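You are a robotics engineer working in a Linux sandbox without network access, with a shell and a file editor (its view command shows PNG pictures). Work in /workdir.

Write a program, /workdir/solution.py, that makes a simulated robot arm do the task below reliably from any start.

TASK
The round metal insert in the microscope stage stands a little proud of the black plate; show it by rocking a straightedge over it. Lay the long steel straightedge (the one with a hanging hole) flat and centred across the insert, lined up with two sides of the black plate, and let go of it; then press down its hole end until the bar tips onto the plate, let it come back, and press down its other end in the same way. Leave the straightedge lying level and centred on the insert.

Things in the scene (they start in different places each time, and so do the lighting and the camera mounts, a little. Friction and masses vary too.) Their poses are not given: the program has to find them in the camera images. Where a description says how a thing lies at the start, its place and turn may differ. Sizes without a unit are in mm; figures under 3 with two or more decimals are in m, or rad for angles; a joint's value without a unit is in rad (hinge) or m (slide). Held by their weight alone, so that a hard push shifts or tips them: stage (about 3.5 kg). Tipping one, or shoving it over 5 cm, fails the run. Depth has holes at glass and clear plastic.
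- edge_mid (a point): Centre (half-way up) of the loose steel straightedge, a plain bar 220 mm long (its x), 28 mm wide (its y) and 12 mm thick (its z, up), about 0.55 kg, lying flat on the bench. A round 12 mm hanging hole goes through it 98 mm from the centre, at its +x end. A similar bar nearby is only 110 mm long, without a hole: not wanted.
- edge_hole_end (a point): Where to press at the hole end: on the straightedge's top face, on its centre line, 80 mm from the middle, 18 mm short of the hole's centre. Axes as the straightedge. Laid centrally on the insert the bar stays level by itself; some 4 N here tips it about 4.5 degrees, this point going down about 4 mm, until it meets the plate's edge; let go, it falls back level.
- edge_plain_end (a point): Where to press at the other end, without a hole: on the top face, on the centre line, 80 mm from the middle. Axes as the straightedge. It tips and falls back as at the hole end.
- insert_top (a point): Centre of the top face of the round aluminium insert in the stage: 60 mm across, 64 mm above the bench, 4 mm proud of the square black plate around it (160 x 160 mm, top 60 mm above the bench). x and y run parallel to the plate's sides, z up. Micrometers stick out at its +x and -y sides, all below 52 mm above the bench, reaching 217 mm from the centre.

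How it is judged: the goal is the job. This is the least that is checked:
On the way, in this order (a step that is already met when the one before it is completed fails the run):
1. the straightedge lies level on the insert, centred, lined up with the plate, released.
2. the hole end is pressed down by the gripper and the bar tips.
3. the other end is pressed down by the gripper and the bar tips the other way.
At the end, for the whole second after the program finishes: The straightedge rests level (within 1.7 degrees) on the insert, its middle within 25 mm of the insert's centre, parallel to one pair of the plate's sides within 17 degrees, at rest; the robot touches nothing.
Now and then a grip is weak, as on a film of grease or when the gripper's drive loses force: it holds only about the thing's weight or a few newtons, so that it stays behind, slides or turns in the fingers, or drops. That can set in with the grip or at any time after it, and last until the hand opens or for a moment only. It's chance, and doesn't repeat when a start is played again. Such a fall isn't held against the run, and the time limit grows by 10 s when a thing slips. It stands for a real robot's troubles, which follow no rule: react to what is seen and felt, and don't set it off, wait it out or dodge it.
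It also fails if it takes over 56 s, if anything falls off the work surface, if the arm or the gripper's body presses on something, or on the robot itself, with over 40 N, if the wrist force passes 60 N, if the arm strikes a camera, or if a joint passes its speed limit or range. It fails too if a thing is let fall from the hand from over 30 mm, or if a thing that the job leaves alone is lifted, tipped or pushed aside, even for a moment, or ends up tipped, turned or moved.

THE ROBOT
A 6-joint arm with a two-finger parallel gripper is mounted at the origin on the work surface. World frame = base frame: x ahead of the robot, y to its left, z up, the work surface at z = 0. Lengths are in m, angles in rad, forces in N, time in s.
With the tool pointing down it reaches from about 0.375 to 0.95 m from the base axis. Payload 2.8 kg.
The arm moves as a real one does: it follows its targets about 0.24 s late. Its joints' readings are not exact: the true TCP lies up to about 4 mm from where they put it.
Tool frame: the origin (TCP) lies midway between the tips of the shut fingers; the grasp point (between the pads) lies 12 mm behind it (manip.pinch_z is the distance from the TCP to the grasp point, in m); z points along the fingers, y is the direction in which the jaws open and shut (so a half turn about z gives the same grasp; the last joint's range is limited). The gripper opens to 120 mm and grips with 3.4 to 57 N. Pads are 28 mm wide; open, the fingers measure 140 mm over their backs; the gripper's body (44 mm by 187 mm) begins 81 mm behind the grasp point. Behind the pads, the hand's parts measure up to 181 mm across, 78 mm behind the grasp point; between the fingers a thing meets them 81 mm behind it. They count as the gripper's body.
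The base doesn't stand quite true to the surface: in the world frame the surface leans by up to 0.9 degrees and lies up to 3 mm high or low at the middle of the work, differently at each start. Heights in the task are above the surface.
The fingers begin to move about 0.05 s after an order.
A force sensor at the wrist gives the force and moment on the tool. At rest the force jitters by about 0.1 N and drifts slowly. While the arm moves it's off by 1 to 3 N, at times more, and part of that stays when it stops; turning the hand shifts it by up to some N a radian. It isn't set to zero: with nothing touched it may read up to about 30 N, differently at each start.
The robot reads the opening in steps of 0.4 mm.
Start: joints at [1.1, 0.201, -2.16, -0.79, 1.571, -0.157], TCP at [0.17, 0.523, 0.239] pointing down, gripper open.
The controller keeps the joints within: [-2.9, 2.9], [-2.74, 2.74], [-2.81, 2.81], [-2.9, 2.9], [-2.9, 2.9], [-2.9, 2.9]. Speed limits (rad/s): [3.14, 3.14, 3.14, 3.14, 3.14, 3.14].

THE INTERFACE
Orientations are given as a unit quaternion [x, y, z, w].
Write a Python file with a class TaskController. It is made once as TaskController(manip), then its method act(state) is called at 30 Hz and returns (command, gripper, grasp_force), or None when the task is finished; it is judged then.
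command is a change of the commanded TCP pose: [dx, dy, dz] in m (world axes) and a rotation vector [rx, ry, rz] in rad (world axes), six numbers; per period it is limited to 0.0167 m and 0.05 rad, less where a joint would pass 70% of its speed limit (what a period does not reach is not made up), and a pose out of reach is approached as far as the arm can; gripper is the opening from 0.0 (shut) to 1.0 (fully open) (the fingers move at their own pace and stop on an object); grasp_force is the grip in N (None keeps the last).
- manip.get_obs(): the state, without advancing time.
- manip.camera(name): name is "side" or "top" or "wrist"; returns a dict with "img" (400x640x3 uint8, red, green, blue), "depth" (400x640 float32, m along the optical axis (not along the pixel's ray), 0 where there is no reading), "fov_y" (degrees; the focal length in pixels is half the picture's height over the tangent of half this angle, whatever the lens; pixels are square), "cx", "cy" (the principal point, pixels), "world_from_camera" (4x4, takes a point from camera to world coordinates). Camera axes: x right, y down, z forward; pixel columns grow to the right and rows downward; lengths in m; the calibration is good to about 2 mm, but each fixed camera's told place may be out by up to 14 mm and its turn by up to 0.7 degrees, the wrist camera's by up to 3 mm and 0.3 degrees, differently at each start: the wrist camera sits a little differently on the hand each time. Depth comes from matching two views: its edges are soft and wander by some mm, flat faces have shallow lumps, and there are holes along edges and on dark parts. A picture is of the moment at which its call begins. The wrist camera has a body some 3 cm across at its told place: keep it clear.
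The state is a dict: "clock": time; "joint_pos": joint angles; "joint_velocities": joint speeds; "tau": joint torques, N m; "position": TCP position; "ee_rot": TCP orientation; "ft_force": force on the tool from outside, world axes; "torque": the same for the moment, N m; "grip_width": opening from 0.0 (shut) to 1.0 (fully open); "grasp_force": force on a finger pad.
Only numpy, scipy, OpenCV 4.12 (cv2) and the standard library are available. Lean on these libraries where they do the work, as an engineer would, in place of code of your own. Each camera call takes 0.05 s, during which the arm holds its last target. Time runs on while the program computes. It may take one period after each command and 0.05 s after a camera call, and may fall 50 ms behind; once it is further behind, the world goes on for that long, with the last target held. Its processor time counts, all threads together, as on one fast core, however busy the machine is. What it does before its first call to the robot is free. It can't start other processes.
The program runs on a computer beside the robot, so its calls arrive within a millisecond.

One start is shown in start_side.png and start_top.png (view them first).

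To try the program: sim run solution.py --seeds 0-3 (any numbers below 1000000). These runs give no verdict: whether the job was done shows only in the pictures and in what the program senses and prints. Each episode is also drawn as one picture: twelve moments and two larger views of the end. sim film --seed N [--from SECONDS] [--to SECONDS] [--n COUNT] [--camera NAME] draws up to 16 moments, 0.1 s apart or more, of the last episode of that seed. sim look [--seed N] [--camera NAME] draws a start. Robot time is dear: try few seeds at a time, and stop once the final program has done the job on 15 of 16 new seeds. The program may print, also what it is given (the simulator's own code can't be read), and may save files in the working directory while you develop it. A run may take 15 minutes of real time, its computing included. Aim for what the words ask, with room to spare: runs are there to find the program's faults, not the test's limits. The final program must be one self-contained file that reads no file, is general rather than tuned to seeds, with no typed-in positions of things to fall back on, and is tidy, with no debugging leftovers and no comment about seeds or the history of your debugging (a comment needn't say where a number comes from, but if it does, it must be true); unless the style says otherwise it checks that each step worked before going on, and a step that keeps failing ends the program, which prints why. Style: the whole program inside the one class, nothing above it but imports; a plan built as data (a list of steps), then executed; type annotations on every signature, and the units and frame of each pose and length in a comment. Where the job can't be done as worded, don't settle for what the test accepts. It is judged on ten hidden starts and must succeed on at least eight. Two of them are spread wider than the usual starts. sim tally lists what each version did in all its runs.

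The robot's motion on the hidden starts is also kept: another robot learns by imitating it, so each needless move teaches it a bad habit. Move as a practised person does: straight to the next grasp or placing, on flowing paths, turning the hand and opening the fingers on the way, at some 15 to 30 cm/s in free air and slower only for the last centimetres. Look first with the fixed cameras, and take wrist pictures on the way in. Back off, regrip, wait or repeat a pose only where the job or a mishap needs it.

View /workdir/start_side.png

View /workdir/start_top.png

```bash
cd /workdir; ls -la; sim --help; sim run --help; sim look --help; sim film --help; nproc; python3 -V
```

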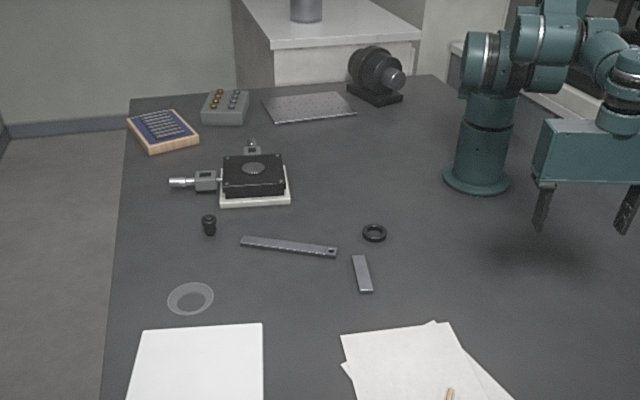

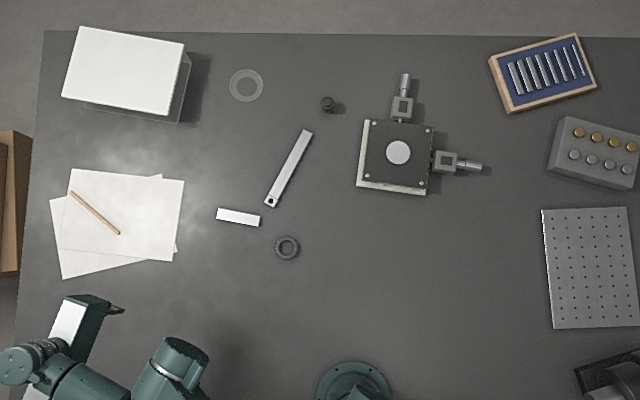

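```text
total 656
drwxr-xr-x  3 agent agent   4096 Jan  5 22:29 .
drwxr-xr-x 23 root  root    4096 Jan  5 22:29 ..
drwxr-xr-x  2 agent agent   4096 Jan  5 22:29 pics
-rw-r--r--  1 agent agent 316774 Jan  1  1970 start_side.png
-rw-r--r--  1 agent agent 339905 Jan  1  1970 start_top.png
usage: sim [-h] {run,look,film,tally} ...

positional arguments:
  {run,look,film,tally}

options:
  -h, --help            show this help message and exit
usage: sim run [-h] [--seeds SEEDS] [--film] program

positional arguments:
  program

options:
  -h, --help     show this help message and exit
  --seeds SEEDS
  --film
usage: sim look [-h] [--seed SEED] [--camera CAMERA]

options:
  -h, --help       show this help message and exit
  --seed SEED
  --camera CAMERA
usage: sim film [-h] [--seed SEED] [--from START] [--to STOP] [--n N]
                [--camera CAMERA]

options:
  -h, --help       show this help message and exit
  --seed SEED
  --from START
  --to STOP
  --n N
  --camera CAMERA
4
Python 3.13.15
```

```bash
cd /workdir; mkdir -p d; cat > probe.py <<'E'
import numpy as np, pickle, time, os
class TaskController:
    def __init__(s, manip):
        s.m=manip
    def act(s, st):
        d={n:s.m.camera(n) for n in ("top","side","wrist")}
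        d['st']=st
        k=len(os.listdir('/workdir/d'))
        name='/workdir/d/s_%d.pkl'%int(abs(st['ft_force'][0])*1e6)
        pickle.dump(d,open(name,'wb'))
        print(name, st, s.m.pinch_z, [a for a in dir(s.m) if a[0]!='_'])
        for n in ("top","side","wrist"): print(n,d[n]['fov_y'],d[n]['cx'],d[n]['cy'],np.round(d[n]['world_from_camera'],3))
        return None
E
time sim run probe.py --seeds 0-1; ls d pics; sim look --seed 2
```

```text
seed 0: ran (1.45 s)
  peaks (forces smoothed over 0.04 s; joint_speed as a share of its limit): {'wrist_N': 0.14, 'joint_speed': 0.0}
  printed:
    /workdir/d/s_4489268.pkl {'clock': 0.0, 'joint_pos': array([ 1.09957587,  0.20559855, -2.1607154 , -0.78564593,  1.57078166,
           -0.15740816]), 'joint_velocities': array([ 0.00158055, -0.00026515, -0.00186092,  0.00100301,  0.00019116,
           -0.00011536]), 'tau': array([-1.11556545e-01, -2.33355600e+01,  2.34493228e+01, -3.84121964e+00,
           -3.94575712e-03,  2.00926705e-03]), 'position': array([0.16898098, 0.52159598, 0.23478247]), 'ee_rot': array([ 0.80890514,  0.58791846, -0.00439487,  0.00224667]), 'ft_force': array([  4.4892686 ,   8.5097913 , -14.24633546]), 'torque': array([ 0.21909781, -0.27150523, -0.09229123]), 'grasp_force': 0.0, 'grip_width': 1.000041638907395} 0.0115 ['MotionError', 'camera', 'get_obs', 'pinch_z']
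    top 45.943115309278916 318.8155170871918 201.30989741069092 [[-0.013 -0.987  0.157  0.331]
     [-1.     0.014  0.005  0.082]
     [-0.007 -0.157 -0.988  1.203]
     [ 0.     0.     0.     1.   ]]
    side 44.421139868649064 315.7724895677287 202.9289921281379 [[-0.965  0.117 -0.235  0.776]
     [ 0.261  0.521 -0.813  1.018]
     [ 0.027 -0.846 -0.533  0.675]
     [ 0.     0.     0.     1.   ]]
    wrist 52.57270344506378 320.4965968324087 200.76269186687645 [[ 0.951 -0.297 -0.085  0.187]
     [-0.309 -0.915 -0.258  0.595]
     [-0.001  0.272 -0.962  0.397]
     [ 0.     0.     0.     1.   ]]
seed 1: ran (1.45 s)
  peaks (forces smoothed over 0.04 s; joint_speed as a share of its limit): {'wrist_N': 0.13, 'joint_speed': 0.0}
  printed:
    /workdir/d/s_1234487.pkl {'clock': 0.0, 'joint_pos': array([ 1.09966564,  0.20553359, -2.16071336, -0.78564961,  1.57081759,
           -0.15739725]), 'joint_velocities': array([ 0.00074433,  0.00026445, -0.00208128,  0.00084119,  0.00275427,
            0.00083559]), 'tau': array([-3.17220665e-01, -2.30095054e+01,  2.36431266e+01, -3.85203679e+00,
            3.90832417e-03,  5.00686372e-03]), 'position': array([0.16893014, 0.52162227, 0.2348193 ]), 'ee_rot': array([ 0.80888214,  0.58795039, -0.00437143,  0.00221484]), 'ft_force': array([ 1.23448733, -8.1971804 , -3.67589145]), 'torque': array([-0.086029  ,  0.03377881, -0.09198689]), 'grasp_force': 0.0, 'grip_width': 1.000041638907395} 0.0115 ['MotionError', 'camera', 'get_obs', 'pinch_z']
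    top 45.943115309278916 318.8155170871918 201.30989741069092 [[-0.02  -0.988  0.154  0.318]
     [-1.     0.021  0.005  0.106]
     [-0.008 -0.154 -0.988  1.218]
     [ 0.     0.     0.     1.   ]]
    side 44.421139868649064 315.7724895677287 202.9289921281379 [[-0.957  0.157 -0.244  0.784]
     [ 0.29   0.503 -0.814  1.038]
     [-0.005 -0.85  -0.527  0.676]
     [ 0.     0.     0.     1.   ]]
    wrist 52.57270344506378 320.4965968324087 200.76269186687645 [[ 0.951 -0.297 -0.085  0.187]
     [-0.309 -0.915 -0.258  0.595]
     [-0.001  0.272 -0.962  0.398]
     [ 0.     0.     0.     1.   ]]
2 run
d:
s_1234487.pkl
s_4489268.pkl

pics:
picture: /workdir/pics/look_1.png

real	0m2.648s
user	0m0.026s
sys	0m0.004s
```

```bash
cd /workdir; mv d/s_4489268.pkl d/0.pkl; mv d/s_1234487.pkl d/1.pkl; sim run probe.py --seeds 2-15 > out.txt; python3 - <<'E'
import re,os
t=open('out.txt').read()
for s,n in re.findall(r'seed (\d+):.*?(/workdir/d/s_\d+.pkl)',t,re.S): os.rename(n,f'd/{s}.pkl')
import pickle,numpy as np,cv2
D=[pickle.load(open(f'd/{i}.pkl','rb')) for i in range(16)]
ims=[d['top']['img'][:,:,::-1] for d in D]
cv2.imwrite('a.png',np.vstack([np.hstack(ims[i:i+3]) for i in (0,3,6)]))
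cv2.imwrite('b.png',np.vstack([np.hstack(ims[i:i+3]) for i in (9,12)]+[np.hstack([ims[15],D[0]['wrist']['img'][:,:,::-1],D[3]['side']['img'][:,:,::-1]])]))
E
```

View /workdir/a.png

View /workdir/b.png

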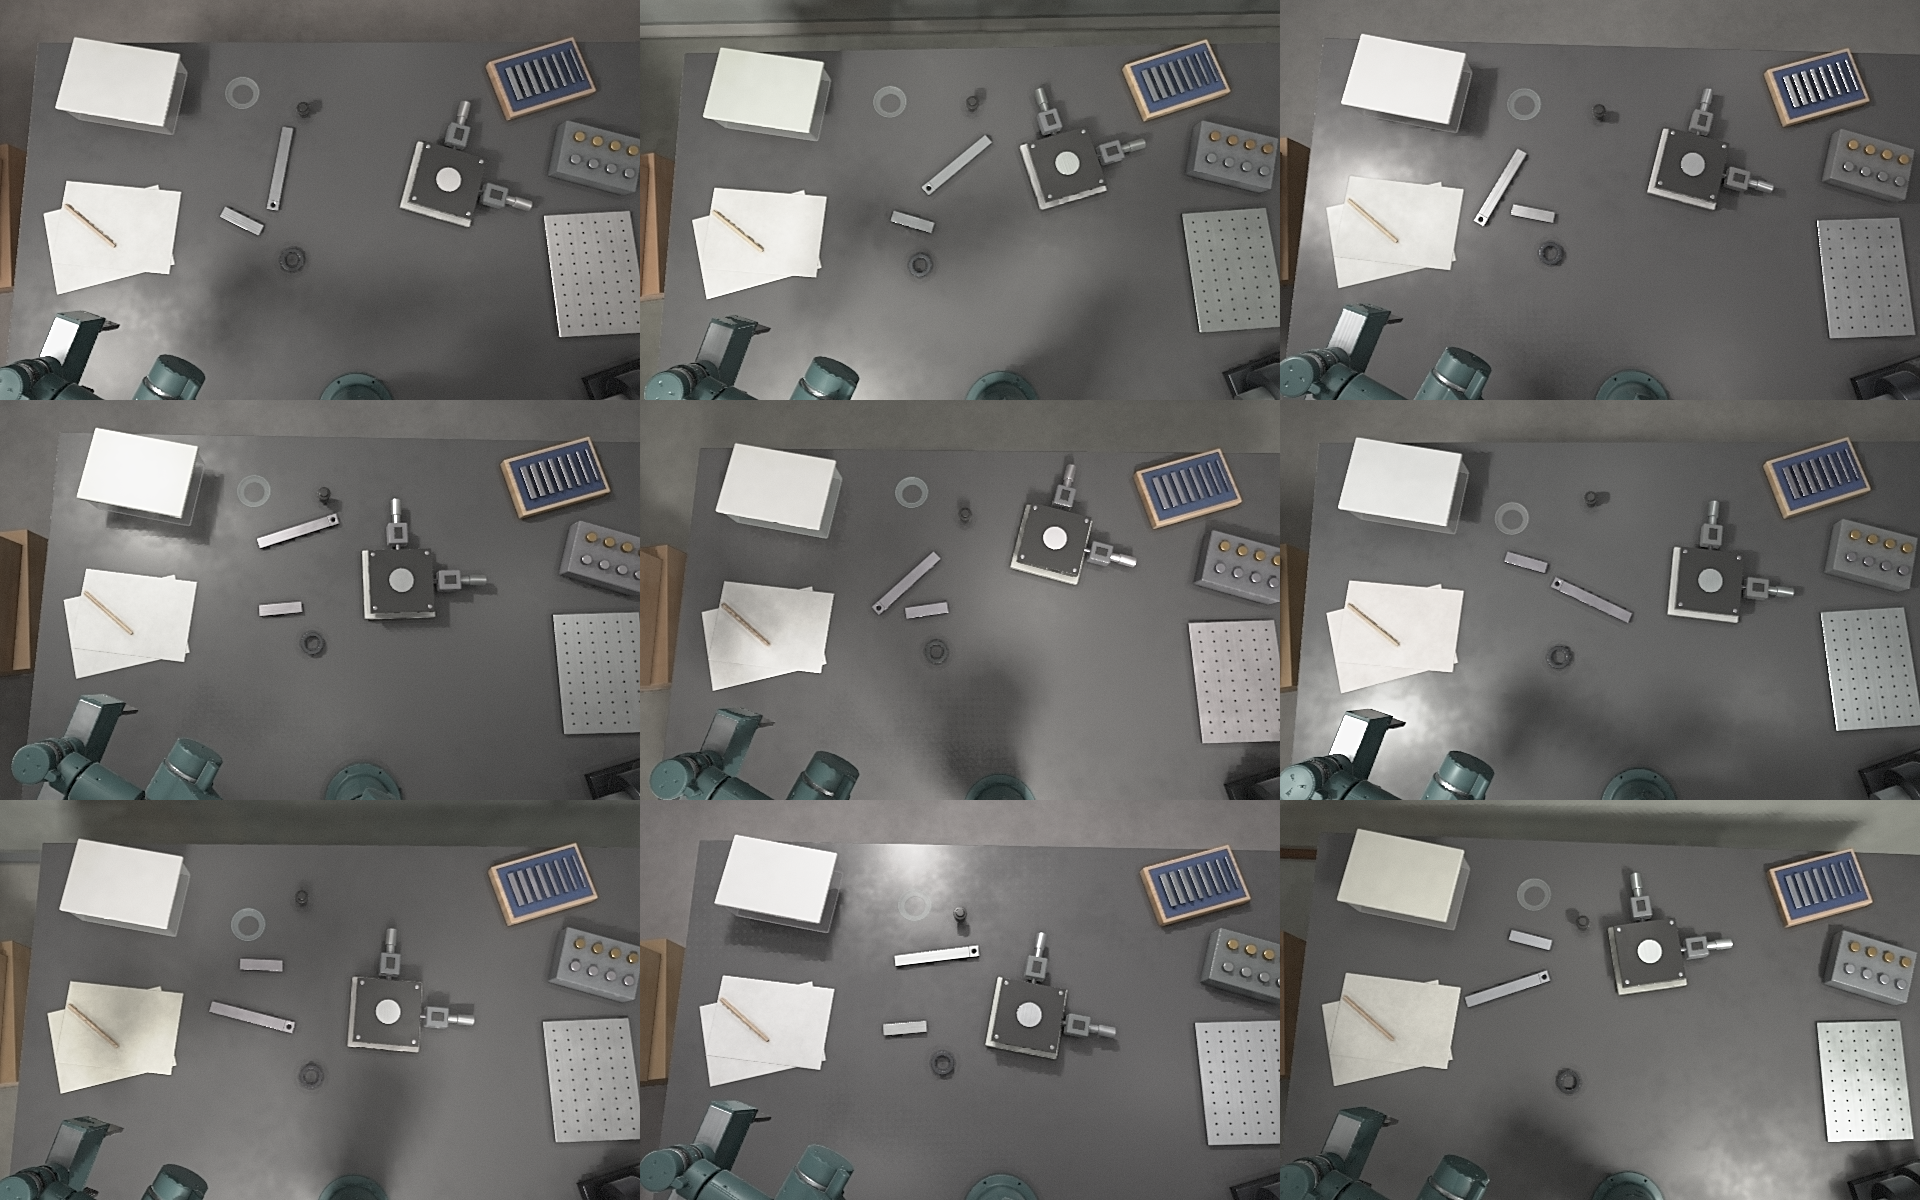

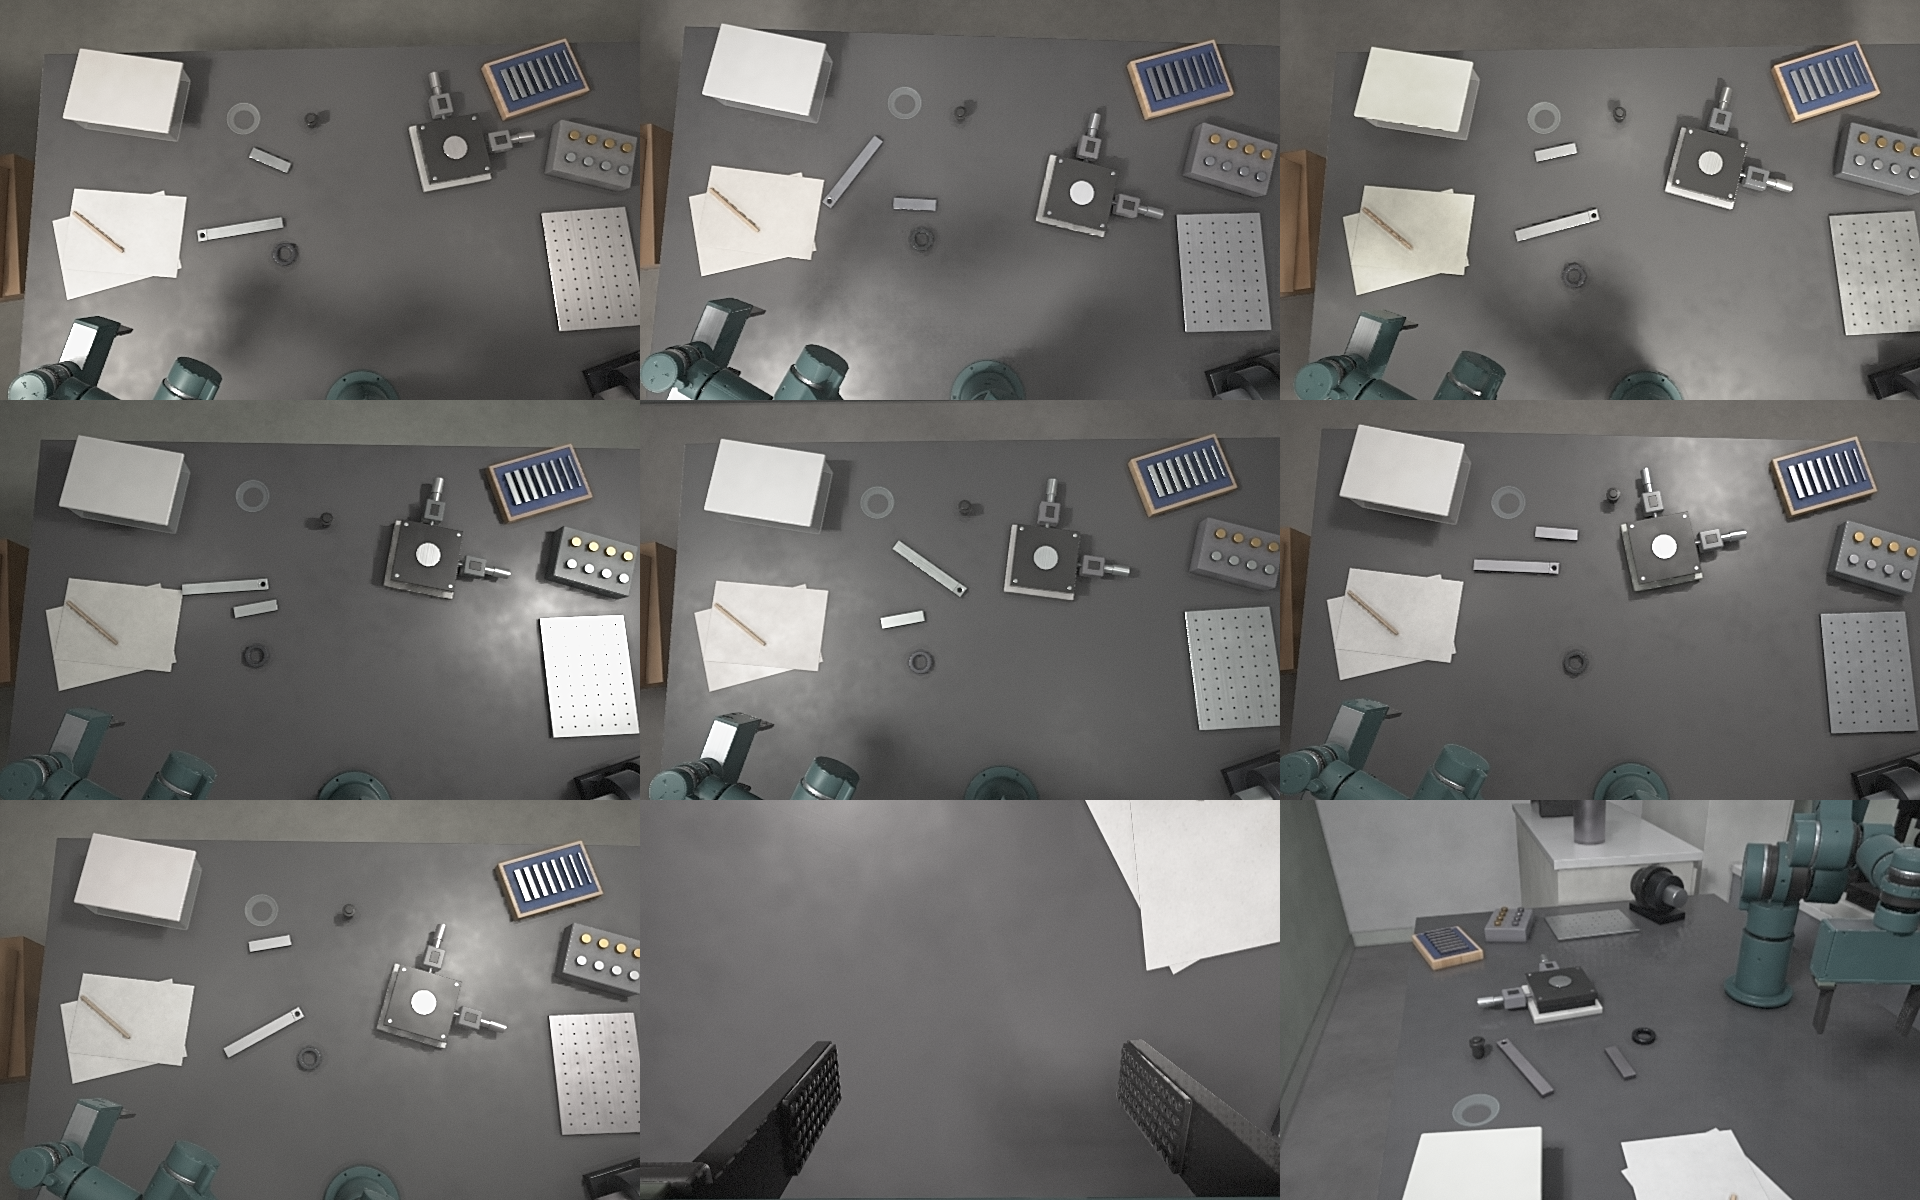

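```bash
cd /workdir; cat > lib.py <<'E'
import pickle,numpy as np,cv2
def cloud(c):
    d=c['depth'];f=200/np.tan(np.radians(c['fov_y'])/2)
    v,u=np.mgrid[:400,:640]
    P=np.stack([(u-c['cx'])/f*d,(v-c['cy'])/f*d,d],-1);T=c['world_from_camera']
    return P@T[:3,:3].T+T[:3,3], d>0
def height(c):
    P,ok=cloud(c);Q=P[ok&(abs(P[...,2])<.04)][::7]
    A=np.c_[Q[:,:2],np.ones(len(Q))];k=np.ones(len(Q),bool)
    for t in(.015,.008,.004,.003):
        w=np.linalg.lstsq(A[k],Q[k,2],rcond=None)[0];k=abs(A@w-Q[:,2])<t
    h=P[...,2]-P[...,:2]@w[:2]-w[2]; print(w,np.std((A@w-Q[:,2])[k]),k.mean())
    return h,ok
def col(h,ok,lo=-.01,hi=.07):
    im=cv2.applyColorMap((np.clip((h-lo)/(hi-lo),0,1)*255).astype('uint8'),cv2.COLORMAP_TURBO);im[~ok]=0;return im
E
python3 - <<'E'
from lib import *
rows=[]
for i in (2,5,12):
    d=pickle.load(open(f'd/{i}.pkl','rb'))
    h,ok=height(d['top']);h2,ok2=height(d['side'])
    r=[d['top']['img'][:,:,::-1][70:290,170:510],col(h,ok)[70:290,170:510],col(h2,ok2)[120:340,130:470]]
    rows.append(cv2.resize(np.hstack(r),None,fx=2,fy=2,interpolation=cv2.INTER_NEAREST))
cv2.imwrite('a.png',np.vstack(rows))
E
```

View /workdir/a.png

```text
[0.00623041 0.01266688 0.00547846] 0.0016134799390852125 0.5849259757738896
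[ 0.01046891  0.01105989 -0.02074682] 0.0015855295535395992 0.5800170703083325
[-0.00176339  0.01316467 -0.01079387] 0.0016247479644954687 0.5759664478482859
[ 0.00100769  0.01500054 -0.00726859] 0.0015695228116169365 0.6058798237127808
[ 0.01461118 -0.00026113 -0.01383966] 0.0016244410149564928 0.5739906948821852
[ 0.00811746 -0.00816206  0.00604518] 0.0015805761585662732 0.6714424216309383
```

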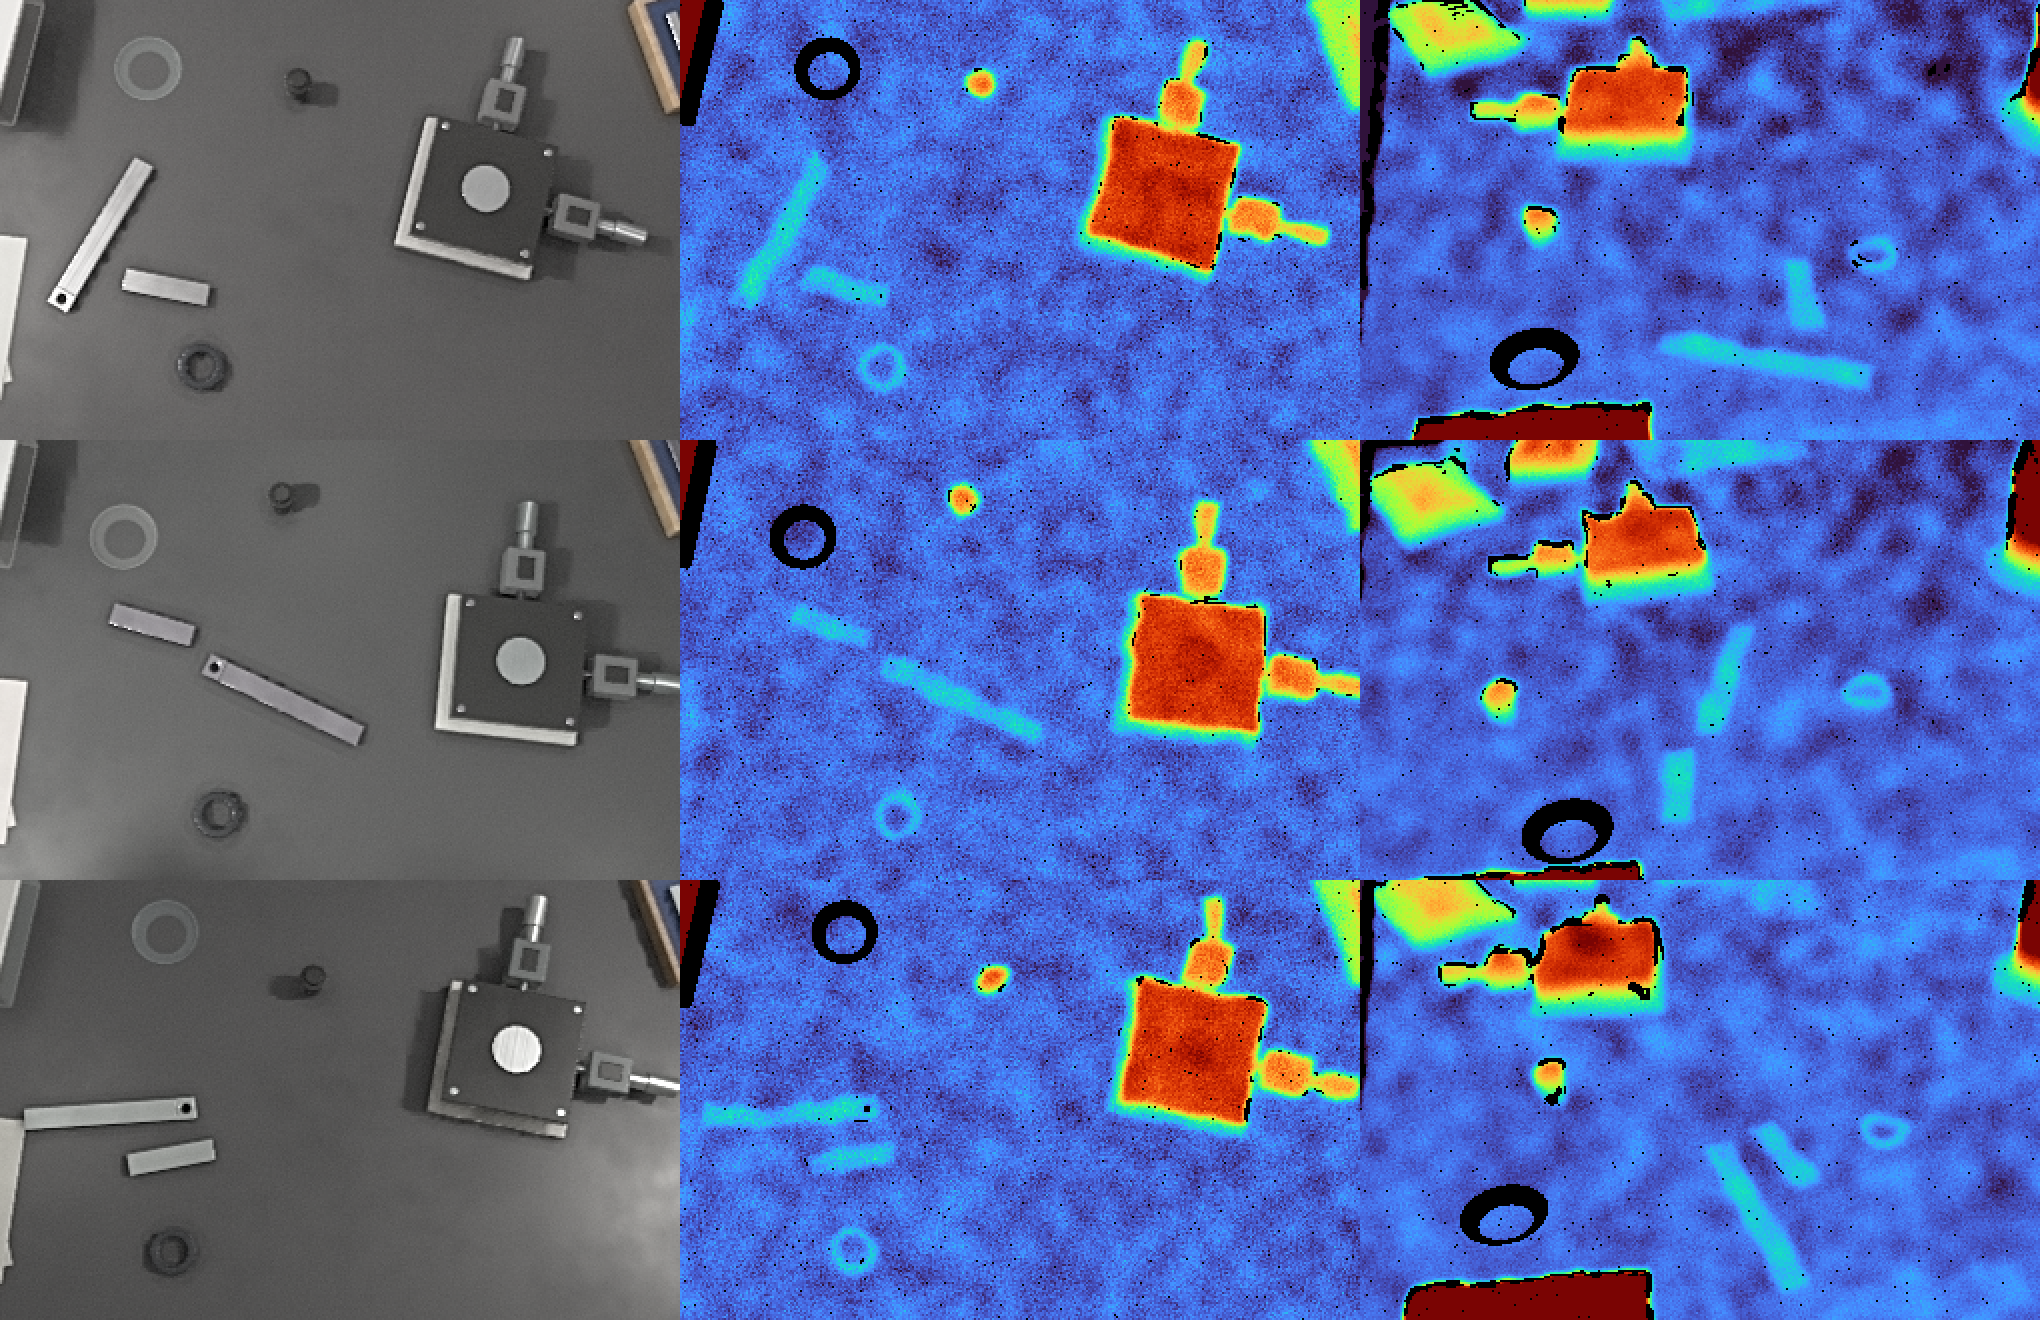

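```bash
cd /workdir; cat > ident.py <<'E'
import numpy as np, pickle
from scipy.spatial.transform import Rotation as R
class TaskController:
    def __init__(s, manip):
        s.m=manip; s.g=s.run(); s.L=[]; s.c=np.zeros(6); s.grip=1.; s.P=[]
    def mv(s,d,T):
        n=int(T*30); f=lambda t:t**3*(10-15*t+6*t*t)
        for i in range(n): yield np.array(d,float)*(f((i+1)/n)-f(i/n))
    def run(s):
        yield from s.mv([.3,-.5,-.1,0,0,-1.],3.)
        yield from s.mv([0]*6,1.)
        s.grip=.38
        yield from s.mv([0,0,-.06,0,0,0],.7)
        yield from s.mv([0]*6,1.)
        s.P.append((s.m.camera('wrist'),s.st))
        s.grip=0
        yield from s.mv([0,0,.02-s.st['position'][2],0,0,0],.7)
        yield from s.mv([0]*6,.7)
        s.P.append((s.m.camera('wrist'),s.st))
        f0=s.st['ft_force'][2]
        while s.st['ft_force'][2]-f0<3: yield np.array([0,0,-.01/30,0,0,0])
        yield from s.mv([0]*6,1.)
        s.P.append((s.m.camera('wrist'),s.st))
        yield from s.mv([0,0,.03,0,0,0],.6)
        yield from s.mv([0]*6,.5)
    def act(s, st):
        s.st=st
        d=next(s.g,None)
        if d is None:
            pickle.dump((s.L,s.P),open('/workdir/d/ident.pkl','wb')); return None
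        s.L.append((st,s.c.copy())); s.c+=d
        return d,s.grip,30
E
sim run ident.py --seeds 2; python3 - <<'E'
from lib import *
from scipy.spatial.transform import Rotation as R
L,P=pickle.load(open('d/ident.pkl','rb'))
np.set_printoptions(precision=2,suppress=True,linewidth=200)
p0=L[0][0]['position']
for i,(s,c) in enumerate(L):
    if i%4==0 or 260<i<300: print(i,'%.2f'%s['clock'],(c[:3]+p0)*1e3,s['position']*1e3,s['ft_force'],s['torque'],'%.1f'%(s['grip_width']*120),np.degrees(R.from_quat(s['ee_rot']).as_matrix()[:2,2]))
r=[]
for c,s in P:
    Q,ok=cloud(c);T=np.eye(4);T[:3,:3]=R.from_quat(s['ee_rot']).as_matrix();T[:3,3]=s['position'];print(np.linalg.inv(T)@c['world_from_camera']*1000,np.median(Q[100:200,250:400,2]))
    r.append(np.vstack([c['img'][:,:,::-1],col(Q[...,2],ok,-.015,.03)]))
cv2.imwrite('a.png',np.hstack(r))
d=pickle.load(open('d/10.pkl','rb'));h,ok=height(d['top']);print(h[65,125],h[150,570],h[110,320])
E
python3 -c "import matplotlib"
```

View /workdir/a.png

```text
seed 2: ran (12.95 s)
  peaks (forces smoothed over 0.04 s; joint_speed as a share of its limit): {'wrist_N': 34.13, 'joint_speed': 0.28}
seed 2 drawn, picture: /workdir/pics/film_17_2.png
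1 run
0 0.00 [168.99 521.59 234.77] [168.99 521.59 234.77] [ -0.34  -3.05 -12.25] [ 0.1   0.17 -0.04] 120.0 [-0.26 -0.51]
4 0.13 [169.23 521.18 234.69] [168.98 521.62 234.8 ] [ -0.32  -3.02 -12.35] [ 0.11  0.17 -0.05] 120.0 [-0.26 -0.5 ]
8 0.27 [170.82 518.53 234.16] [168.98 521.64 234.83] [ -0.32  -3.25 -12.21] [ 0.11  0.17 -0.04] 120.0 [-0.25 -0.5 ]
12 0.40 [174.75 511.98 232.85] [169.19 521.52 235.01] [ -1.22  -2.93 -13.29] [ 0.12  0.23 -0.04] 120.0 [-0.26 -0.47]
16 0.53 [181.67 500.46 230.54] [173.43 519.59 238.01] [ -0.32  -2.65 -11.48] [ 0.15  0.18 -0.05] 120.0 [0.02 0.05]
20 0.67 [191.91 483.39 227.13] [178.36 509.42 235.55] [ -0.44  -1.66 -12.29] [ 0.12  0.18 -0.05] 120.0 [-0.03 -0.04]
24 0.80 [205.55 460.66 222.58] [186.85 495.62 233.13] [ -0.91  -2.81 -10.63] [ 0.14  0.19 -0.04] 120.0 [-0.    0.01]
28 0.93 [222.41 432.55 216.96] [198.52 476.53 229.4 ] [ -1.04  -3.59 -12.24] [ 0.14  0.19 -0.05] 120.0 [0.   0.02]
32 1.07 [242.15 399.66 210.39] [213.47 452.47 224.78] [ -0.68  -3.88 -11.09] [ 0.14  0.17 -0.05] 120.0 [0.02 0.04]
36 1.20 [264.22 362.87 203.03] [231.5  423.37 219.11] [ -1.96  -3.39 -12.27] [ 0.15  0.17 -0.04] 120.0 [0.04 0.06]
40 1.33 [287.99 323.25 195.1 ] [252.22 389.86 212.55] [ -0.36  -4.5  -14.47] [ 0.16  0.17 -0.03] 120.0 [0.06 0.08]
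44 1.47 [312.74 282.   186.85] [275.03 352.85 205.24] [  0.02  -2.67 -14.31] [ 0.17  0.16 -0.04] 120.0 [0.09 0.09]
48 1.60 [337.68 240.43 178.54] [299.2  313.42 197.41] [ -0.29  -1.67 -12.88] [ 0.18  0.13 -0.04] 120.0 [0.13 0.09]
52 1.73 [362.04 199.84 170.42] [324.69 273.17 191.96] [ -0.82  -4.29 -12.53] [ 0.16  0.12 -0.05] 120.0 [0.48 0.26]
56 1.87 [385.05 161.49 162.75] [349.61 232.56 184.75] [ -0.47  -4.18 -12.22] [ 0.18  0.11 -0.04] 120.0 [0.62 0.25]
60 2.00 [406.03 126.53 155.76] [373.32 192.98 176.99] [ -2.94  -2.   -12.63] [ 0.17  0.08 -0.03] 120.0 [0.65 0.18]
64 2.13 [424.38  95.94 149.64] [392.71 155.31 168.11] [ -0.67  -2.85 -12.79] [ 0.18  0.05 -0.03] 120.0 [0.4  0.07]
68 2.27 [439.67  70.46 144.55] [410.14 121.62 160.16] [  0.53  -4.18 -12.64] [ 0.18  0.04 -0.03] 120.0 [0.15 0.01]
72 2.40 [451.61  50.55 140.56] [427.28  92.65 154.57] [ -2.52  -3.21 -11.94] [ 0.18  0.04 -0.03] 120.0 [ 0.16 -0.  ]
76 2.53 [460.17  36.29 137.71] [441.17  68.71 149.81] [ -0.99  -3.93 -11.74] [ 0.19  0.02 -0.04] 120.0 [ 0.15 -0.01]
80 2.67 [465.53  27.36 135.93] [452.01  50.26 146.06] [ -2.37  -3.7  -12.75] [ 0.18  0.04 -0.04] 120.0 [ 0.14 -0.02]
84 2.80 [468.19  22.93 135.04] [460.57  37.35 142.68] [ -1.55  -4.08 -13.49] [ 0.19  0.02 -0.02] 120.0 [ 0.1  -0.01]
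88 2.93 [468.96  21.64 134.78] [465.53  29.51 140.25] [ -1.28  -3.09 -12.68] [ 0.18  0.02 -0.04] 120.0 [ 0.02 -0.01]
92 3.07 [468.99  21.59 134.77] [468.03  25.63 139.1 ] [ -1.38  -3.84 -12.28] [ 0.2   0.02 -0.04] 120.0 [-0. -0.]
96 3.20 [468.99  21.59 134.77] [469.06  24.13 138.71] [ -1.23  -3.95 -12.  ] [ 0.21  0.02 -0.02] 120.0 [-0.01  0.  ]
100 3.33 [468.99  21.59 134.77] [469.46  23.59 138.59] [ -0.9   -3.91 -11.95] [ 0.21  0.02 -0.01] 120.0 [-0.  0.]
104 3.47 [468.99  21.59 134.77] [469.63  23.37 138.54] [ -1.03  -3.81 -12.03] [ 0.2   0.02 -0.02] 120.0 [-0.  0.]
108 3.60 [468.99  21.59 134.77] [469.69  23.26 138.52] [ -0.93  -3.85 -11.86] [ 0.21  0.02 -0.02] 120.0 [-0.  0.]
112 3.73 [468.99  21.59 134.77] [469.72  23.21 138.51] [ -0.93  -3.94 -11.89] [ 0.2   0.02 -0.03] 120.0 [-0.  0.]
116 3.87 [468.99  21.59 134.77] [469.74  23.18 138.51] [ -0.91  -3.92 -11.82] [ 0.2   0.03 -0.02] 120.0 [0. 0.]
120 4.00 [468.99  21.59 134.77] [469.75  23.17 138.51] [ -0.91  -3.79 -11.84] [ 0.21  0.02 -0.03] 120.0 [-0.  0.]
124 4.13 [468.99  21.59 131.72] [469.75  23.17 138.48] [ -0.99  -3.86 -11.78] [ 0.2   0.03 -0.03] 106.5 [-0.  0.]
128 4.27 [468.99  21.59 117.67] [470.76  23.06 137.59] [ -0.56  -3.59 -11.5 ] [ 0.2   0.03 -0.02] 70.4 [ 0.16 -0.02]
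132 4.40 [468.99  21.59  96.84] [473.1   22.75 130.49] [ -1.62  -3.74 -11.71] [ 0.2   0.03 -0.01] 47.4 [ 0.39 -0.05]
136 4.53 [468.99  21.59  80.25] [475.43  22.37 115.66] [ -2.26  -3.71 -11.06] [ 0.2  -0.   -0.03] 45.6 [ 0.55 -0.07]
140 4.67 [468.99  21.59  74.83] [474.57  22.48  97.56] [ -0.66  -3.48 -11.37] [ 0.2   0.02 -0.02] 45.6 [ 0.33 -0.04]
144 4.80 [468.99  21.59  74.77] [473.89  22.56  85.86] [ -0.38  -3.32 -12.92] [ 0.21  0.01 -0.02] 45.6 [ 0.23 -0.03]
148 4.93 [468.99  21.59  74.77] [472.11  22.83  81.25] [ -1.39  -3.82 -12.43] [ 0.21  0.04 -0.01] 45.6 [ 0.15 -0.02]
152 5.07 [468.99  21.59  74.77] [471.23  22.97  79.9 ] [ -1.18  -3.73 -12.43] [ 0.21  0.03 -0.03] 45.6 [ 0.14 -0.02]
156 5.20 [468.99  21.59  74.77] [470.62  23.05  79.29] [ -1.    -3.67 -12.41] [ 0.21  0.03 -0.02] 45.6 [ 0.1  -0.01]
160 5.33 [468.99  21.59  74.77] [470.23  23.1   78.93] [ -1.15  -3.7  -12.21] [ 0.21  0.03 -0.04] 45.6 [ 0.06 -0.01]
164 5.47 [468.99  21.59  74.77] [470.01  23.13  78.72] [ -1.26  -3.69 -11.98] [ 0.21  0.03 -0.02] 45.6 [ 0.03 -0.  ]
168 5.60 [468.99  21.59  74.77] [469.89  23.15  78.62] [ -1.27  -3.53 -11.96] [ 0.21  0.02 -0.02] 45.6 [0.02 0.  ]
172 5.78 [468.99  21.59  74.71] [469.81  23.16  78.55] [ -1.28  -3.62 -11.79] [ 0.2   0.02 -0.03] 45.6 [0.01 0.  ]
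176 5.92 [468.99  21.59  69.42] [469.76  23.18  78.41] [ -1.42  -3.85 -11.91] [ 0.21  0.04 -0.03] 23.7 [-0.  0.]
180 6.05 [468.99  21.59  53.22] [470.18  23.14  76.1 ] [ -1.88  -3.36 -10.79] [ 0.21  0.03 -0.03] 1.8 [ 0.11 -0.01]
184 6.18 [468.99  21.59  32.9 ] [468.95  23.3   65.4 ] [ -1.22  -2.77 -11.66] [ 0.2   0.02 -0.03] 0.4 [-0.03  0.01]
188 6.32 [468.99  21.59  19.18] [465.67  23.74  47.67] [ -1.69  -3.43 -12.14] [ 0.22  0.06 -0.02] 0.4 [-0.44  0.06]
192 6.45 [468.99  21.59  16.2 ] [465.21  23.78  31.61] [ -0.46  -3.67 -11.89] [ 0.22  0.01 -0.04] 0.4 [-0.56  0.08]
196 6.58 [468.99  21.59  16.2 ] [465.61  23.72  22.78] [ -0.91  -3.97 -13.  ] [ 0.22  0.03 -0.03] 0.4 [-0.52  0.07]
200 6.72 [468.99  21.59  16.2 ] [468.09  23.39  20.91] [ -0.57  -3.46 -12.88] [ 0.23  0.02 -0.02] 0.4 [-0.19  0.03]
204 6.85 [468.99  21.59  16.2 ] [469.16  23.25  20.46] [ -0.79  -3.79 -12.02] [ 0.21  0.03 -0.02] 0.4 [-0.05  0.01]
208 6.98 [468.99  21.59  16.2 ] [469.55  23.2   20.25] [ -0.96  -3.71 -12.04] [ 0.21  0.02 -0.02] 0.4 [-0.  0.]
212 7.12 [468.99  21.59  16.2 ] [469.68  23.18  20.11] [ -1.04  -3.68 -12.07] [ 0.21  0.02 -0.02] 0.4 [0. 0.]
216 7.30 [468.99  21.59  15.2 ] [469.74  23.17  20.  ] [ -1.18  -3.66 -11.98] [ 0.21  0.02 -0.02] 0.4 [0.01 0.  ]
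220 7.43 [468.99  21.59  13.87] [469.81  23.17  19.51] [ -1.19  -3.78 -11.9 ] [ 0.2   0.02 -0.02] 0.4 [0.01 0.  ]
224 7.57 [468.99  21.59  12.53] [469.76  23.17  18.4 ] [ -1.26  -3.64 -11.88] [ 0.2   0.02 -0.03] 0.4 [0. 0.]
228 7.70 [468.99  21.59  11.2 ] [469.74  23.18  17.13] [ -1.24  -3.59 -12.39] [ 0.21  0.03 -0.03] 0.4 [-0.  0.]
232 7.83 [468.99  21.59   9.87] [469.75  23.17  15.82] [ -1.45  -4.19 -12.32] [ 0.22  0.02 -0.03] 0.4 [-0.  0.]
236 7.97 [468.99  21.59   8.53] [469.77  23.18  14.51] [ -1.27  -4.01 -12.02] [ 0.21  0.03 -0.01] 0.4 [-0.  0.]
240 8.10 [468.99  21.59   7.2 ] [469.78  23.17  13.19] [ -0.86  -3.77 -11.41] [ 0.19  0.02 -0.03] 0.4 [0. 0.]
244 8.23 [468.99  21.59   5.87] [469.78  23.17  11.86] [ -1.28  -3.69 -11.97] [ 0.21  0.03 -0.03] 0.4 [0. 0.]
248 8.37 [468.99  21.59   4.53] [469.78  23.17  10.53] [ -1.34  -3.71 -12.08] [ 0.21  0.03 -0.03] 0.4 [0. 0.]
252 8.50 [468.99  21.59   3.2 ] [469.78  23.17   9.2 ] [ -0.82  -4.1  -12.25] [ 0.21  0.03 -0.03] 0.4 [0. 0.]
256 8.63 [468.99  21.59   1.87] [469.78  23.17   7.87] [ -1.    -4.08 -12.31] [ 0.22  0.02 -0.02] 0.4 [0. 0.]
260 8.77 [468.99  21.59   0.53] [469.78  23.17   6.54] [ -1.15  -3.95 -12.48] [ 0.21  0.03 -0.03] 0.4 [0. 0.]
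261 8.80 [468.99  21.59   0.2 ] [469.78  23.17   6.2 ] [ -0.96  -4.06 -12.06] [ 0.21  0.03 -0.02] 0.4 [0. 0.]
262 8.83 [468.99  21.59  -0.13] [469.78  23.17   5.87] [ -1.17  -4.22 -12.03] [ 0.21  0.02 -0.02] 0.4 [0. 0.]
263 8.87 [468.99  21.59  -0.47] [469.78  23.17   5.53] [ -1.03  -3.88 -11.89] [ 0.22  0.03 -0.02] 0.4 [0. 0.]
264 8.90 [468.99  21.59  -0.8 ] [469.78  23.17   5.2 ] [ -0.83  -3.69 -12.08] [ 0.21  0.02 -0.03] 0.4 [0. 0.]
265 8.93 [468.99  21.59  -1.13] [469.78  23.17   4.87] [ -0.93  -3.72 -12.32] [ 0.21  0.02 -0.02] 0.4 [0. 0.]
266 8.97 [468.99  21.59  -1.47] [469.78  23.17   4.53] [ -1.02  -3.82 -12.45] [ 0.21  0.03 -0.02] 0.4 [0. 0.]
267 9.00 [468.99  21.59  -1.8 ] [469.78  23.17   4.2 ] [ -1.29  -3.72 -12.11] [ 0.21  0.03 -0.03] 0.4 [0. 0.]
268 9.03 [468.99  21.59  -2.13] [469.78  23.17   3.87] [ -1.2   -3.77 -12.33] [ 0.21  0.02 -0.03] 0.4 [0. 0.]
269 9.07 [468.99  21.59  -2.47] [469.78  23.17   3.53] [ -0.96  -3.97 -12.21] [ 0.21  0.02 -0.02] 0.4 [0. 0.]
270 9.10 [468.99  21.59  -2.8 ] [469.77  23.17   3.2 ] [ -1.12  -3.77 -12.12] [ 0.21  0.02 -0.02] 0.4 [0. 0.]
271 9.13 [468.99  21.59  -3.13] [469.77  23.17   2.87] [ -1.04  -4.04 -12.45] [ 0.2   0.02 -0.02] 0.4 [0. 0.]
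272 9.17 [468.99  21.59  -3.47] [469.78  23.17   2.53] [ -1.04  -4.23 -12.37] [ 0.21  0.04 -0.03] 0.4 [0. 0.]
273 9.20 [468.99  21.59  -3.8 ] [469.78  23.17   2.2 ] [ -0.92  -3.72 -12.6 ] [ 0.22  0.02 -0.02] 0.4 [0. 0.]
274 9.23 [468.99  21.59  -4.13] [469.78  23.17   1.87] [ -0.98  -3.69 -12.4 ] [ 0.22  0.03 -0.02] 0.4 [0. 0.]
275 9.27 [468.99  21.59  -4.47] [469.77  23.17   1.53] [ -1.02  -3.97 -12.48] [ 0.21  0.02 -0.02] 0.4 [0. 0.]
276 9.30 [468.99  21.59  -4.8 ] [469.78  23.17   1.2 ] [ -0.94  -4.02 -12.26] [ 0.21  0.02 -0.04] 0.4 [0. 0.]
277 9.33 [468.99  21.59  -5.13] [469.78  23.18   0.87] [ -0.96  -3.9  -12.18] [ 0.21  0.04 -0.04] 0.4 [0. 0.]
278 9.37 [468.99  21.59  -5.47] [469.78  23.17   0.54] [ -1.11  -3.61 -12.07] [ 0.21  0.02 -0.02] 0.4 [0. 0.]
279 9.40 [468.99  21.59  -5.8 ] [469.78  23.17   0.2 ] [ -1.2   -3.62 -11.9 ] [ 0.21  0.02 -0.03] 0.4 [0. 0.]
280 9.43 [468.99  21.59  -6.13] [469.78  23.17  -0.14] [ -0.82  -3.45 -11.81] [ 0.21  0.03 -0.03] 0.4 [0. 0.]
281 9.47 [468.99  21.59  -6.47] [469.78  23.17  -0.47] [ -1.04  -3.79 -12.06] [ 0.21  0.03 -0.03] 0.4 [0. 0.]
282 9.50 [468.99  21.59  -6.8 ] [469.8   23.17  -0.66] [-4.37 -3.93 -5.95] [0.31 0.66 0.01] 0.4 [0.03 0.  ]
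283 9.53 [468.99  21.59  -6.8 ] [469.81  23.17  -0.69] [-7.31 -3.79 -1.56] [0.38 1.31 0.02] 0.4 [ 0.06 -0.01]
284 9.57 [468.99  21.59  -6.8 ] [469.82  23.17  -0.71] [-9.15 -3.63  2.75] [0.41 1.7  0.04] 0.4 [ 0.11 -0.03]
285 9.60 [468.99  21.59  -6.8 ] [469.82  23.17  -0.72] [-10.15  -3.78   4.52] [0.43 1.84 0.03] 0.4 [ 0.15 -0.03]
286 9.63 [468.99  21.59  -6.8 ] [469.82  23.17  -0.73] [-11.05  -3.67   6.4 ] [0.44 1.96 0.03] 0.4 [ 0.19 -0.04]
287 9.67 [468.99  21.59  -6.8 ] [469.82  23.17  -0.75] [-13.12  -3.25  10.12] [0.48 2.46 0.06] 0.4 [ 0.22 -0.05]
288 9.70 [468.99  21.59  -6.8 ] [469.82  23.17  -0.76] [-14.65  -3.29  12.83] [0.55 2.8  0.05] 0.4 [ 0.24 -0.05]
289 9.73 [468.99  21.59  -6.8 ] [469.82  23.17  -0.76] [-14.86  -3.39  13.04] [0.53 2.81 0.04] 0.4 [ 0.26 -0.05]
290 9.77 [468.99  21.59  -6.8 ] [469.83  23.16  -0.76] [-15.74  -3.16  14.67] [0.55 3.03 0.04] 0.4 [ 0.27 -0.06]
291 9.80 [468.99  21.59  -6.8 ] [469.82  23.17  -0.77] [-16.26  -3.18  15.59] [0.56 3.13 0.04] 0.4 [ 0.28 -0.06]
292 9.83 [468.99  21.59  -6.8 ] [469.82  23.17  -0.77] [-16.46  -3.15  15.9 ] [0.57 3.17 0.06] 0.4 [ 0.29 -0.06]
293 9.87 [468.99  21.59  -6.8 ] [469.83  23.17  -0.77] [-16.99  -3.03  16.63] [0.58 3.27 0.05] 0.4 [ 0.29 -0.06]
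294 9.90 [468.99  21.59  -6.8 ] [469.83  23.17  -0.77] [-17.08  -3.04  16.8 ] [0.59 3.29 0.05] 0.4 [ 0.3  -0.06]
295 9.93 [468.99  21.59  -6.8 ] [469.82  23.17  -0.77] [-17.29  -3.13  17.07] [0.6  3.35 0.04] 0.4 [ 0.3  -0.06]
296 9.97 [468.99  21.59  -6.8 ] [469.82  23.17  -0.78] [-17.43  -3.09  17.31] [0.59 3.36 0.05] 0.4 [ 0.3  -0.06]
297 10.00 [468.99  21.59  -6.8 ] [469.83  23.16  -0.77] [-17.49  -3.02  17.46] [0.61 3.38 0.05] 0.4 [ 0.3  -0.06]
298 10.03 [468.99  21.59  -6.8 ] [469.83  23.17  -0.77] [-17.58  -3.02  17.7 ] [0.6  3.4  0.05] 0.4 [ 0.3  -0.06]
299 10.07 [468.99  21.59  -6.8 ] [469.82  23.16  -0.78] [-17.62  -3.13  17.59] [0.61 3.41 0.05] 0.4 [ 0.31 -0.06]
300 10.10 [468.99  21.59  -6.8 ] [469.82  23.17  -0.78] [-17.67  -2.99  17.6 ] [0.62 3.42 0.05] 0.4 [ 0.31 -0.07]
304 10.23 [468.99  21.59  -6.8 ] [469.82  23.17  -0.78] [-17.74  -3.07  17.73] [0.6  3.43 0.05] 0.4 [ 0.31 -0.07]
308 10.37 [468.99  21.59  -6.8 ] [469.82  23.17  -0.78] [-17.71  -3.02  17.85] [0.61 3.43 0.05] 0.4 [ 0.31 -0.07]
312 10.50 [468.99  21.59  -6.8 ] [469.82  23.17  -0.78] [-17.75  -3.02  17.87] [0.61 3.44 0.04] 0.4 [ 0.31 -0.07]
316 10.68 [468.99  21.59  -4.51] [469.82  23.17  -0.78] [-17.78  -3.04  17.74] [0.6  3.44 0.05] 0.4 [ 0.31 -0.07]
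320 10.82 [468.99  21.59   5.1 ] [469.83  23.17  -0.77] [-17.37  -3.15  17.38] [0.6  3.38 0.03] 0.4 [ 0.31 -0.07]
324 10.95 [468.99  21.59  16.9 ] [471.29  22.82   1.87] [ -0.68  -4.52 -12.39] [ 0.19  0.01 -0.02] 0.4 [ 0.18 -0.03]
328 11.08 [468.99  21.59  22.85] [472.74  22.72  12.43] [ -1.31  -3.99 -11.49] [ 0.18  0.01 -0.03] 0.4 [ 0.29 -0.04]
332 11.22 [468.99  21.59  23.2 ] [471.81  22.93  21.6 ] [ -1.17  -3.53 -11.19] [ 0.22  0.03 -0.03] 0.4 [ 0.26 -0.03]
336 11.35 [468.99  21.59  23.2 ] [470.87  23.06  25.37] [ -1.53  -3.93 -12.29] [ 0.21  0.03 -0.03] 0.4 [ 0.15 -0.02]
340 11.48 [468.99  21.59  23.2 ] [470.16  23.14  26.32] [ -1.33  -3.76 -12.11] [ 0.21  0.03 -0.03] 0.4 [ 0.05 -0.  ]
344 11.62 [468.99  21.59  23.2 ] [469.87  23.17  26.63] [ -1.16  -3.72 -12.42] [ 0.2   0.02 -0.03] 0.4 [0.01 0.  ]
[[  -0.21 -964.92 -262.54   73.87]
 [1000.     -0.38    0.6    -5.3 ]
 [  -0.68 -262.54  964.92 -163.32]
 [   0.      0.      0.   1000.  ]] 0.00033103814217728955
[[  -0.22 -964.92 -262.54   73.87]
 [1000.     -0.4     0.6    -5.29]
 [  -0.68 -262.54  964.92 -163.32]
 [   0.      0.      0.   1000.  ]] 9.272914071238592e-05
[[  -0.23 -964.92 -262.53   73.87]
 [1000.     -0.4     0.6    -5.29]
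 [  -0.69 -262.53  964.92 -163.33]
 [   0.      0.      0.   1000.  ]] 3.963512014380777e-05
[-0.01  0.01  0.  ] 0.0016143524568251637 0.576899071116496
0.0997623926735077 0.0476280399139761 0.051920536363629456
Traceback (most recent call last):
  File "<string>", line 1, in <module>
    import matplotlib
ModuleNotFoundError: No module named 'matplotlib'
```

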